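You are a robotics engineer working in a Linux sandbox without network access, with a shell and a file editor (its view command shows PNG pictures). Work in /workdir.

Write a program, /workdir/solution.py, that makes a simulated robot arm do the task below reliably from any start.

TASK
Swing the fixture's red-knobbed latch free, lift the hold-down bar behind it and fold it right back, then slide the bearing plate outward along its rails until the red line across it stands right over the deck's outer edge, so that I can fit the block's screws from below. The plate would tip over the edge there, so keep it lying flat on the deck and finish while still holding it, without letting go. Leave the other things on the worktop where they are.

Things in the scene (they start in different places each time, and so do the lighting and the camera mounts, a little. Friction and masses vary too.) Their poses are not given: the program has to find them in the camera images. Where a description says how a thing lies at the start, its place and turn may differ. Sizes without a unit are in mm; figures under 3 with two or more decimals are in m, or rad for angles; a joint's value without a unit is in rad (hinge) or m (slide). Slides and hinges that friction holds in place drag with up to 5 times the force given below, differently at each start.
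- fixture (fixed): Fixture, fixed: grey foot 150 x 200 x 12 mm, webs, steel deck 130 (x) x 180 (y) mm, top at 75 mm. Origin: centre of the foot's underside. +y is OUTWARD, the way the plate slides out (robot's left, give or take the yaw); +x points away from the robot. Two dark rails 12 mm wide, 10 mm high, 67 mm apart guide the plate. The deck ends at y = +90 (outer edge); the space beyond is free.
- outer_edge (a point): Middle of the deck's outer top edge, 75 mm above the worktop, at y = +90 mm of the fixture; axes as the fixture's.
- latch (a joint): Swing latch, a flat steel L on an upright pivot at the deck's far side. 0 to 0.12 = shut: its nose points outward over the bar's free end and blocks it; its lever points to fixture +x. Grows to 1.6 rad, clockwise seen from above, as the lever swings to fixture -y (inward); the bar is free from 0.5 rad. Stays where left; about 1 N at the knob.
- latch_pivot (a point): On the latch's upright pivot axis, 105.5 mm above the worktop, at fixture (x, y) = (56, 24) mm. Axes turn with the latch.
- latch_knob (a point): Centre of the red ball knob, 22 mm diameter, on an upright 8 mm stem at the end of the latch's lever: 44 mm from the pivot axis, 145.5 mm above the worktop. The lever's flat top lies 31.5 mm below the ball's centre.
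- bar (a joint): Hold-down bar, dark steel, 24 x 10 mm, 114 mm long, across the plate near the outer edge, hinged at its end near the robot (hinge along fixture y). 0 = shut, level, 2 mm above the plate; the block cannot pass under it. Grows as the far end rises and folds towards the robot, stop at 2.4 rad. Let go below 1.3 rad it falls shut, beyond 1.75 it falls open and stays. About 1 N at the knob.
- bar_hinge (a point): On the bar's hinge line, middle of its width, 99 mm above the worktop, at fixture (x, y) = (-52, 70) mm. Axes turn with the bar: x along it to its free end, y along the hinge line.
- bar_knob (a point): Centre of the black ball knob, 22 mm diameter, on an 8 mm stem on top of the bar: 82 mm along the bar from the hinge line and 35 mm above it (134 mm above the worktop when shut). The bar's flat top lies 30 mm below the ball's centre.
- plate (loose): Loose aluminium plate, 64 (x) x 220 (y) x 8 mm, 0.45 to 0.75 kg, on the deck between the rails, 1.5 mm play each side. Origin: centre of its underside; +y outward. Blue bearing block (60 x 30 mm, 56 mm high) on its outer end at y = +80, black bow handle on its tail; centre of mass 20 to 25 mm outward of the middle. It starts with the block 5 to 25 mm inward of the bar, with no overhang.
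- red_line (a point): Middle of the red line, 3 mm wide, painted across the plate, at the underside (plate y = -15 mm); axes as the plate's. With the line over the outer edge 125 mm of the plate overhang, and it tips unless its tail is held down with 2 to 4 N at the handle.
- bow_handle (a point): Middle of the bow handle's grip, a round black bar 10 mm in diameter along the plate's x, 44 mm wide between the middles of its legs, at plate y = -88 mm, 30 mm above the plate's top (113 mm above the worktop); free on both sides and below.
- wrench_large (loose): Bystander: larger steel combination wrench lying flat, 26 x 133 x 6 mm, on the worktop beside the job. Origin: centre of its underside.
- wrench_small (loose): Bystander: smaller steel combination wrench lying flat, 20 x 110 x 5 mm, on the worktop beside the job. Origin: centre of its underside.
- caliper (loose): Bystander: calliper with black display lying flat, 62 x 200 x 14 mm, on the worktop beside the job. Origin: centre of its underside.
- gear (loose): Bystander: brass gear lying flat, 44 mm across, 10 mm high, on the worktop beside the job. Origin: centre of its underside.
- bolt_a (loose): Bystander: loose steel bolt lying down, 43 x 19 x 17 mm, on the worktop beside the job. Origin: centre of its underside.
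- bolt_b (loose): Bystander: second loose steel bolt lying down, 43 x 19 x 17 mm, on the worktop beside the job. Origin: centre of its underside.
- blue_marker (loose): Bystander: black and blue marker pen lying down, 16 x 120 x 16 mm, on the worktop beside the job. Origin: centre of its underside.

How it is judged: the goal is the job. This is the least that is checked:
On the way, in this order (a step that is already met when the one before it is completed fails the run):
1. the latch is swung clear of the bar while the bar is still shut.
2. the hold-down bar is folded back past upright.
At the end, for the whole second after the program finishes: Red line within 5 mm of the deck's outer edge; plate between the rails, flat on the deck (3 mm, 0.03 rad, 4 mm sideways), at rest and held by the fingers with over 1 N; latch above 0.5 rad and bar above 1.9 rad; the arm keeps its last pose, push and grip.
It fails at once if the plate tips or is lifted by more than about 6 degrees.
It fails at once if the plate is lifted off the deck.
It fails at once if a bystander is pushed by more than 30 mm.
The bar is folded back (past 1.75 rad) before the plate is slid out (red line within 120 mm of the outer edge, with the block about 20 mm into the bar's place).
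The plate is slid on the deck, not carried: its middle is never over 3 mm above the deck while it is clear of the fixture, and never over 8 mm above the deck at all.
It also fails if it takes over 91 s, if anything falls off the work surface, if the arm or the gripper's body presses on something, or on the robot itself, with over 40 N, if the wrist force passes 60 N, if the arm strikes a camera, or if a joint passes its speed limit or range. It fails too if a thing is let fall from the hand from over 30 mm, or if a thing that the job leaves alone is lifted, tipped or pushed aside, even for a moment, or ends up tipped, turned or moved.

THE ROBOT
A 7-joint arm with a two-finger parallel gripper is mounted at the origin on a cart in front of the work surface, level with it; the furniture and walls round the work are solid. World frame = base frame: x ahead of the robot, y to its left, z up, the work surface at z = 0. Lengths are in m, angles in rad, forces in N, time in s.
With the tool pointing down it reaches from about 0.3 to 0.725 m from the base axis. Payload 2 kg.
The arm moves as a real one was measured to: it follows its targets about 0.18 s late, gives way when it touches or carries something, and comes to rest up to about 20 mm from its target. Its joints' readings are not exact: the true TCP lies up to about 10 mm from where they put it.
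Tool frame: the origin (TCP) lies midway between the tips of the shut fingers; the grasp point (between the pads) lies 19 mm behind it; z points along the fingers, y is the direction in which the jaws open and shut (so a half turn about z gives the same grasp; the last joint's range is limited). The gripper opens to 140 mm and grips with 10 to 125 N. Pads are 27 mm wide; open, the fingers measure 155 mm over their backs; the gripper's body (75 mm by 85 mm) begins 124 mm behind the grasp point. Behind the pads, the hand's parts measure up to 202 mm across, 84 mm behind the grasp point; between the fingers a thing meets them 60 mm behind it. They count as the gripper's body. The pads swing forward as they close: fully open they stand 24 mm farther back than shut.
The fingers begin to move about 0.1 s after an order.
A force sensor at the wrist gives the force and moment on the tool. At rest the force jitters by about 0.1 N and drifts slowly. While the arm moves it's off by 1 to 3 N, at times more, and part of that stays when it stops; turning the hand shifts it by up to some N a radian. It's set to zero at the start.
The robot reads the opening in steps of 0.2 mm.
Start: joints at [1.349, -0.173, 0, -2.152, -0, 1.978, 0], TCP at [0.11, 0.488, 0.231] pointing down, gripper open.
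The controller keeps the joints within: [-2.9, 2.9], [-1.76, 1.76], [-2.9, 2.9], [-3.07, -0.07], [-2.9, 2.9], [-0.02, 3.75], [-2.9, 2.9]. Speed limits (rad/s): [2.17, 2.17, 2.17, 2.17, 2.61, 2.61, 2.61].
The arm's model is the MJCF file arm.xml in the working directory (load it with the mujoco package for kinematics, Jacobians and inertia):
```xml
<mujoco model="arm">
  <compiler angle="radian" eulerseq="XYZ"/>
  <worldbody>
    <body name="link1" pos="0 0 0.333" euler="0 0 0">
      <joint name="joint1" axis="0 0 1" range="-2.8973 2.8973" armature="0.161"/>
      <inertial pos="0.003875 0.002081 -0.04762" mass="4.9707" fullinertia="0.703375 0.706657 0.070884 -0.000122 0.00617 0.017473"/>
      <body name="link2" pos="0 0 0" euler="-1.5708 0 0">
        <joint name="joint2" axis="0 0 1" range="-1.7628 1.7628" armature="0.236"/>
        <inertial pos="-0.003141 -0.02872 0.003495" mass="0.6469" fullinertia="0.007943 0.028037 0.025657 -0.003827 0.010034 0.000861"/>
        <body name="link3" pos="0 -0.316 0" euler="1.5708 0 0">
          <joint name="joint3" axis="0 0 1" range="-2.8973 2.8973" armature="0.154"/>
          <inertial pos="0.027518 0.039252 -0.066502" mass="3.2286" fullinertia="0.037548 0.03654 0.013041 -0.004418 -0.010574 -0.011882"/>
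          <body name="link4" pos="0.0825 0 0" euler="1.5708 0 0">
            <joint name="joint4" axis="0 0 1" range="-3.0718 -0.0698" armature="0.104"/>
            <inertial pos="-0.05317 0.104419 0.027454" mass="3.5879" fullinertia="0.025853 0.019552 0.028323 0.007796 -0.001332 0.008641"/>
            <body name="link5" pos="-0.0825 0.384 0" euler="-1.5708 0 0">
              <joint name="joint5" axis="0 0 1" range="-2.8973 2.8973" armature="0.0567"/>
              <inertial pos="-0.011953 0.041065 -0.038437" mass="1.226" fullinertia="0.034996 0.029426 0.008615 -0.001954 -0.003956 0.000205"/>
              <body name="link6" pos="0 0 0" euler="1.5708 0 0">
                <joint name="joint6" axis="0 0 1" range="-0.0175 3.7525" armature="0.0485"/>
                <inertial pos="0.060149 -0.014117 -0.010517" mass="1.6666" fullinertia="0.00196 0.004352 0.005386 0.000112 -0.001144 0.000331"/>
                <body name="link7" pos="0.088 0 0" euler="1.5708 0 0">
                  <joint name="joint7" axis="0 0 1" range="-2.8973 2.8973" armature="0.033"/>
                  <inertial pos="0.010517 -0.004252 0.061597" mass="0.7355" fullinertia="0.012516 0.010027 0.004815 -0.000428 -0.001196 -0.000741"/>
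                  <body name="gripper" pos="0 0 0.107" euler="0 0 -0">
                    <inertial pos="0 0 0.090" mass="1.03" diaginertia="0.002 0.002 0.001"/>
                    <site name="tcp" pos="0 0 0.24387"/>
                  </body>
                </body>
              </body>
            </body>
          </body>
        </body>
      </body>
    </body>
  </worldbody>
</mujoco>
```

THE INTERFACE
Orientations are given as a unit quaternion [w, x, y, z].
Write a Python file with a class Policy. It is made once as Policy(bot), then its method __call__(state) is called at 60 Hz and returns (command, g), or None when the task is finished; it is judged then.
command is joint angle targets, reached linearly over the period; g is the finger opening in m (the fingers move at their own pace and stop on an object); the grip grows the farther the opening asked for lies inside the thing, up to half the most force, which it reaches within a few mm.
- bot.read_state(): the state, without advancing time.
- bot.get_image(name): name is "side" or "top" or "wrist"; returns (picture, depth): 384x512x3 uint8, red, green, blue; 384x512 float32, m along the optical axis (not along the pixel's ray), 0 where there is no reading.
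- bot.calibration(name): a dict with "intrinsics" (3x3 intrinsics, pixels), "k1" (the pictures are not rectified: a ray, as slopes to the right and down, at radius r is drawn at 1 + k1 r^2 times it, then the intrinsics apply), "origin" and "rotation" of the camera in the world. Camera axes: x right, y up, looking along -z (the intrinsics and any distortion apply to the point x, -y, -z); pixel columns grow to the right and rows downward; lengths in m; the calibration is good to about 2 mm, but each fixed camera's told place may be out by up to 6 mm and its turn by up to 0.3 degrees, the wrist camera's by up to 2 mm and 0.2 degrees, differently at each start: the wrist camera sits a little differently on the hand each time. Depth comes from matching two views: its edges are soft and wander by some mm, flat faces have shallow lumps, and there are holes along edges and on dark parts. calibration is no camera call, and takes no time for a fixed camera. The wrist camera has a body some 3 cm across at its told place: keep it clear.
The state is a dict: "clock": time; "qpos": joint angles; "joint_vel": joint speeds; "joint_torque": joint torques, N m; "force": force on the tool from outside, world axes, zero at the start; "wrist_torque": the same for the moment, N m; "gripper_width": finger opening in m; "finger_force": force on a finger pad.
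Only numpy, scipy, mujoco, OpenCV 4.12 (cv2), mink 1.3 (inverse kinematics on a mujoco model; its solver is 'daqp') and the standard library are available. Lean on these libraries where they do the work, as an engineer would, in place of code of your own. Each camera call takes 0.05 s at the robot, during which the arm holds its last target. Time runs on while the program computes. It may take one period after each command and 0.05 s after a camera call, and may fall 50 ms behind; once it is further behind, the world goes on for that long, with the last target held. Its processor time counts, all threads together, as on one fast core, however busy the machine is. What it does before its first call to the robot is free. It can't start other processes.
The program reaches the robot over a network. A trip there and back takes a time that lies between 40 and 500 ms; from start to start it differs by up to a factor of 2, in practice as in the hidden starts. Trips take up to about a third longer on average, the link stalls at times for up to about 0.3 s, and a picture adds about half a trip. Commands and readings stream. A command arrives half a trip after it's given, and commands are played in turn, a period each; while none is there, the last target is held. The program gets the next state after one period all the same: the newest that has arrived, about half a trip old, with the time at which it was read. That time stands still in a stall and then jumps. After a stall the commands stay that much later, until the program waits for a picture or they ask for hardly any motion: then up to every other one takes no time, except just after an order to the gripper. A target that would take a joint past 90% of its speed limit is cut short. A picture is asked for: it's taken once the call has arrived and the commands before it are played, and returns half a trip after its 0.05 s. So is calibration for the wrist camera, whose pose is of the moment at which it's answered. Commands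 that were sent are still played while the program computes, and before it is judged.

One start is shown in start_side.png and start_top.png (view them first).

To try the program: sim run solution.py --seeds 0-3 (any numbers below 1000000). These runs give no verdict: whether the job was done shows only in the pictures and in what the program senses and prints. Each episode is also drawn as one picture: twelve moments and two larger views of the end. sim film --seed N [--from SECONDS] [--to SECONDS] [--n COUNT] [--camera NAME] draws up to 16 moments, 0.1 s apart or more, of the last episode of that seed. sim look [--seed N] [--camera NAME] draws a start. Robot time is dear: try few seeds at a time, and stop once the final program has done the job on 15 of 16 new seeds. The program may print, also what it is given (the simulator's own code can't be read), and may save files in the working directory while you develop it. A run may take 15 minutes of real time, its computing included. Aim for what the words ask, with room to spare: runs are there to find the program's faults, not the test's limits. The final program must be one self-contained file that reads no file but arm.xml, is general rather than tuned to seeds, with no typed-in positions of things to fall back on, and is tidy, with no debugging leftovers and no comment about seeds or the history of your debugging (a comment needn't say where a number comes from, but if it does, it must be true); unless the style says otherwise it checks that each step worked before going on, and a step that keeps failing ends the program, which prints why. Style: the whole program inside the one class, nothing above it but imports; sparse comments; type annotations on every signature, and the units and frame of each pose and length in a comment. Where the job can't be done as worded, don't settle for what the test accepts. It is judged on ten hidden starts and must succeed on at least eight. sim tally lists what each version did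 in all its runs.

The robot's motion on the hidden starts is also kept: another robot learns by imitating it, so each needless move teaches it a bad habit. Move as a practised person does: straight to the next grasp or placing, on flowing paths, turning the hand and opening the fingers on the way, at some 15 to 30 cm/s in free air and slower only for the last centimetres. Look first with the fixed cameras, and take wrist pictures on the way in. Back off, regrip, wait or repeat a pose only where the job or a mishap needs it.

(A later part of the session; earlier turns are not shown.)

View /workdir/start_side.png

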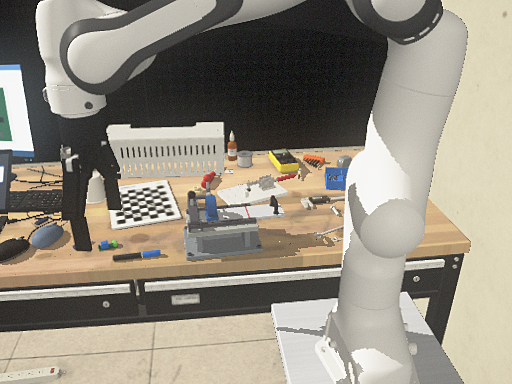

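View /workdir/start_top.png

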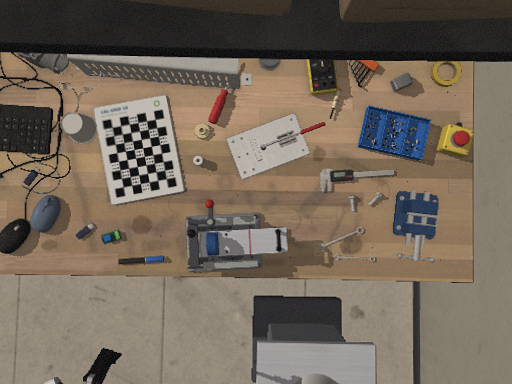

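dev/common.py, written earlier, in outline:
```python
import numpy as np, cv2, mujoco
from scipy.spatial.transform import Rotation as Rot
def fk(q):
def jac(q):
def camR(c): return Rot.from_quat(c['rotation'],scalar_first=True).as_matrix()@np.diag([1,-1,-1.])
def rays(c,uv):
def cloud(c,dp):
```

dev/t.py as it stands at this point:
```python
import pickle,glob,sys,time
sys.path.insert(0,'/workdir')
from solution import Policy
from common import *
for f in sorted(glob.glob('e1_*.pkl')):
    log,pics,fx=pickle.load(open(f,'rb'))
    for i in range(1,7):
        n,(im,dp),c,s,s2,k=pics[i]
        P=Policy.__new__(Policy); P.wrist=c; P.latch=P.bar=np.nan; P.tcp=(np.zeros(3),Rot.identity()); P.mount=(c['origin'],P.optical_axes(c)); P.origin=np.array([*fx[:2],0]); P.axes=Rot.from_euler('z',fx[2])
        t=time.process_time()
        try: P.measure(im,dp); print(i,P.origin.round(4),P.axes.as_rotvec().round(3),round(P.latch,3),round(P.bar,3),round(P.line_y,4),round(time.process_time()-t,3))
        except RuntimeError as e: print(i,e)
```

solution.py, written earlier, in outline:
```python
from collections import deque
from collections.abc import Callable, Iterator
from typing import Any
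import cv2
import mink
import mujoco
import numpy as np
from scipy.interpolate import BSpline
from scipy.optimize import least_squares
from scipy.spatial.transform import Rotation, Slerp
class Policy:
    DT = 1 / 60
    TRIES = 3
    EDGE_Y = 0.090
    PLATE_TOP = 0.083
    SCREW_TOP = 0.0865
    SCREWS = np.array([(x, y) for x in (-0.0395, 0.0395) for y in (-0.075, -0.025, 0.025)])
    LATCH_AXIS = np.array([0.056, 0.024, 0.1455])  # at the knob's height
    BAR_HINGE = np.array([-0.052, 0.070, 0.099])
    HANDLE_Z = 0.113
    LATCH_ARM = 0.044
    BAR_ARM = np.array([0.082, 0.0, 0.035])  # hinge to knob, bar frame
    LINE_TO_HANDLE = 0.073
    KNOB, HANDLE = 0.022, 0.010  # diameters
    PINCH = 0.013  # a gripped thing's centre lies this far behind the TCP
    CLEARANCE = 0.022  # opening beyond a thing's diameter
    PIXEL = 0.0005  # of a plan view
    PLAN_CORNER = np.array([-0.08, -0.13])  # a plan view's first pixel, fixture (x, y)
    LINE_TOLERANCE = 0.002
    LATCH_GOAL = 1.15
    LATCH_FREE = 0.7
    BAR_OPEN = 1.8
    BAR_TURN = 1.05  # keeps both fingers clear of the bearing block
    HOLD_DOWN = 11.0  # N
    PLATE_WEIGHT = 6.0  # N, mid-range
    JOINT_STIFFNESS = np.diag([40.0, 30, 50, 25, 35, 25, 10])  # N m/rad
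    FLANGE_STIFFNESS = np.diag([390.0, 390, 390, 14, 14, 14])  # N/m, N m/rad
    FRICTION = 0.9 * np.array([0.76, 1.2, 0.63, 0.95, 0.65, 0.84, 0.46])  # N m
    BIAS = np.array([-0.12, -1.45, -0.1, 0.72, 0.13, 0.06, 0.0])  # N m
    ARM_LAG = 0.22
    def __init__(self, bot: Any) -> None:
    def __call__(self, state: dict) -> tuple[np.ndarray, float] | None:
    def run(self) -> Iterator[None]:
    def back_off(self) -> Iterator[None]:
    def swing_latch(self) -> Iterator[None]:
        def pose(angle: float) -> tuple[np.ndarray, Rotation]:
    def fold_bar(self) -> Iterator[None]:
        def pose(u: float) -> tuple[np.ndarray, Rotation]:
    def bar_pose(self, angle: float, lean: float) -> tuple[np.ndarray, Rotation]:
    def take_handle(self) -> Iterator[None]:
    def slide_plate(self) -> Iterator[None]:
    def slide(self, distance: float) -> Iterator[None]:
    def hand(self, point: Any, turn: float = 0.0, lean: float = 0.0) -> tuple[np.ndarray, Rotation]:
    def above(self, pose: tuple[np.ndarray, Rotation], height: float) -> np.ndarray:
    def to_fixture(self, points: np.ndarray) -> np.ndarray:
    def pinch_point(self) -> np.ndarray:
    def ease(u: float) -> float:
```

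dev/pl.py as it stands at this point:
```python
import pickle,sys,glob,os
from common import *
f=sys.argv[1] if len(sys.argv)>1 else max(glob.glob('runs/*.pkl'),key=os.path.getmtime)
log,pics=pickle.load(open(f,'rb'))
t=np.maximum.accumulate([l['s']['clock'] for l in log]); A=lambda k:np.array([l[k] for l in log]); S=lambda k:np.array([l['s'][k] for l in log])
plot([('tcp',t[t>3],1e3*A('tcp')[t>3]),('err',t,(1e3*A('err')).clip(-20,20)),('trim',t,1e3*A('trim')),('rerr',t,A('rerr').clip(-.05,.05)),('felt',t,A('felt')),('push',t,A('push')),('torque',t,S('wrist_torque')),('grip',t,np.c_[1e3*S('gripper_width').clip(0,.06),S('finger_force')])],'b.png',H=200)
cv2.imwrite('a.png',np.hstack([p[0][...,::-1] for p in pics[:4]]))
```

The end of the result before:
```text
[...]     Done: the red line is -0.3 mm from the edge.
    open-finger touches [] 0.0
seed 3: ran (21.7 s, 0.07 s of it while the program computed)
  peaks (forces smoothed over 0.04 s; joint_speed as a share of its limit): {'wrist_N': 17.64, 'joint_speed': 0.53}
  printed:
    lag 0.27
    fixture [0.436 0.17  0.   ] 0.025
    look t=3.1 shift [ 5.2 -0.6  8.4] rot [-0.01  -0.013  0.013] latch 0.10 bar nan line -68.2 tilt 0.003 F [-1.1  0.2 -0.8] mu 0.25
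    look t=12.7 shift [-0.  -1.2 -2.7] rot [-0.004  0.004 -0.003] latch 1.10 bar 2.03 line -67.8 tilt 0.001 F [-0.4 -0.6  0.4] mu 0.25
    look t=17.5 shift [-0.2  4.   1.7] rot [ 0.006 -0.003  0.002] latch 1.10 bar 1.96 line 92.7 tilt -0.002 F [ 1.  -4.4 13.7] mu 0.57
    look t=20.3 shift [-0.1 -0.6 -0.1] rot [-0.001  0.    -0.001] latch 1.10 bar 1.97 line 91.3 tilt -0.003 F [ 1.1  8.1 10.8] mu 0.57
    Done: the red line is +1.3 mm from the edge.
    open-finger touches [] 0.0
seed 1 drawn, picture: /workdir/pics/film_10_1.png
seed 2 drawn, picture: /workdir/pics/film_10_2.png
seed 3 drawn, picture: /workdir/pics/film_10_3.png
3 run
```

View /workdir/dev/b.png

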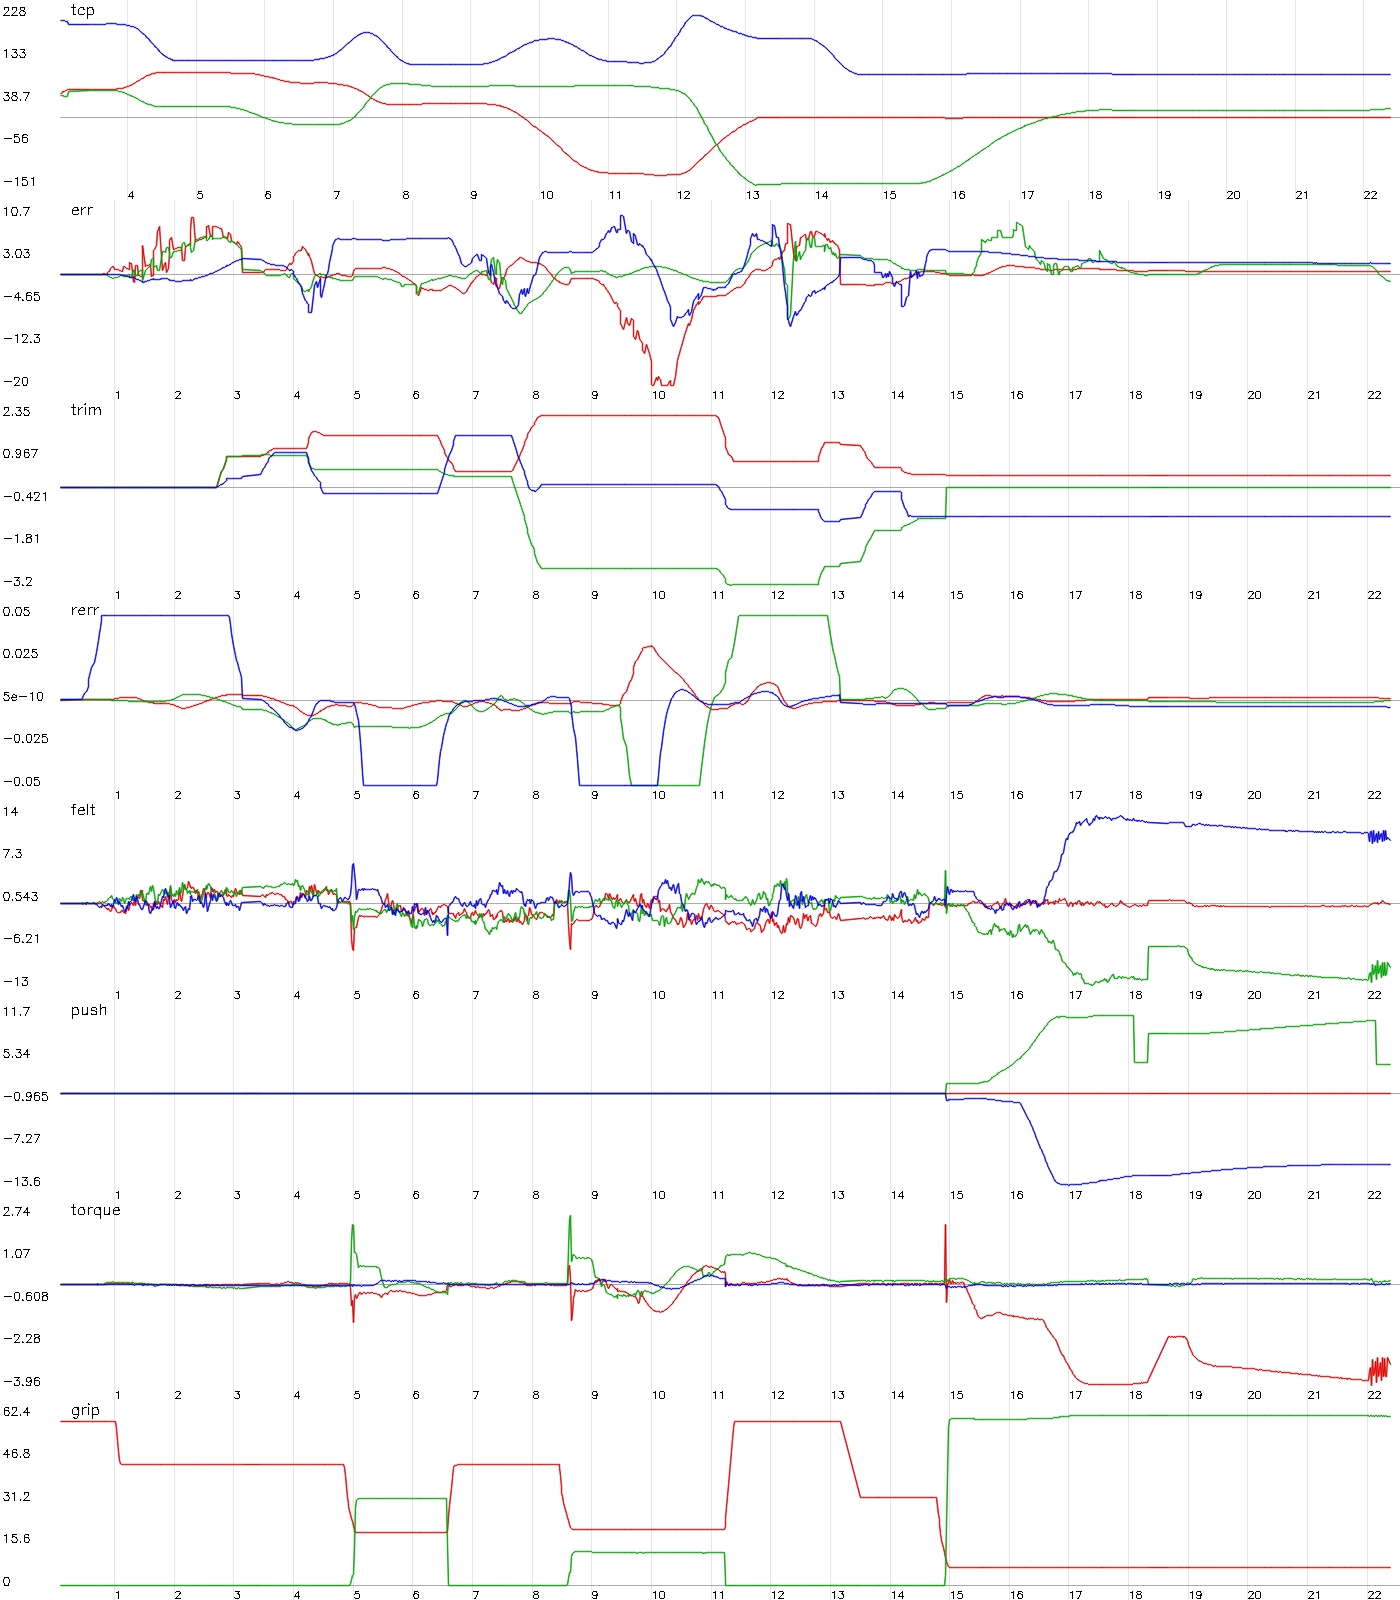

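```bash
cd /workdir/dev; ls runs; python pl.py runs/r_0.436_0.170.pkl; cat > t.py <<'E'
import pickle,glob,sys,time
sys.path.insert(0,'/workdir')
from solution import Policy
from common import *
out=[]
for f in sorted(glob.glob('runs/*.pkl')):
    log,pics=pickle.load(open(f,'rb')); row=[]
    for im,dp,tcp,o,a,mount,c,k in pics[1:3]:
        P=Policy.__new__(Policy); P.wrist=c; P.latch=P.bar=np.nan; P.tcp=tcp; P.mount=mount; P.origin=o; P.axes=a; P.screws_found=True
        P.measure(im,dp); eye=tcp[0]+tcp[1].apply(mount[0]),tcp[1]*mount[1]
        L=P.to_fixture(P.cloud(c,eye,im,dp,1)[0])-P.BAR_HINGE
        m=(abs(L[:,1])<.009)&(L[:,2]>-.003)&(L[:,2]<.12)&(L[:,0]<.02)&(L[:,0]>-.11)
        I=np.full((390,390,3),255,np.uint8)
        for th in (2.0,2.2,2.4): cv2.line(I,(330,370),(int(330+360*np.cos(th)),int(370-360*np.sin(th))),(0,200,0))
        for x,_,z in L[m]: cv2.circle(I,(int(330+3000*x),int(370-3000*z)),1,(0,0,200))
        cv2.putText(I,f[7:-4],(5,15),0,.5,(0,0,0)); row.append(I)
    out.append(np.vstack(row))
    pk=[l for l in log if 5<l['s']['finger_force']<20 and l['tcp'][0]<-.05]; print(f,pk[-1]['tcp'],pk[-1]['goal'],pk[-1]['s']['qpos'].round(2))
cv2.imwrite('c.png',np.hstack(out))
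E
python t.py
```

View /workdir/dev/b.png

View /workdir/dev/c.png

```text
r_0.436_0.170.pkl
r_0.468_0.206.pkl
r_0.508_0.202.pkl
r_0.516_0.274.pkl
runs/r_0.436_0.170.pkl [-0.12259731  0.07272393  0.13800707] [-0.1240951   0.06999712  0.13441004] [ 0.79 -0.69  0.01 -2.93 -0.41  2.48  1.05]
runs/r_0.468_0.206.pkl [-0.12584881  0.0725735   0.12306397] [-0.12828972  0.06999718  0.12330651] [ 0.93 -0.28  0.01 -2.66 -0.77  2.43  1.77]
runs/r_0.508_0.202.pkl [-0.12620412  0.07186853  0.12711191] [-0.12829028  0.06999791  0.12314678] [ 0.78 -0.4   0.01 -2.79 -0.8   2.62  1.47]
runs/r_0.516_0.274.pkl [-0.12448941  0.07152924  0.12364266] [-0.12828676  0.06999196  0.12487456] [ 0.83 -0.23  0.01 -2.63 -0.82  2.63  1.5 ]
```

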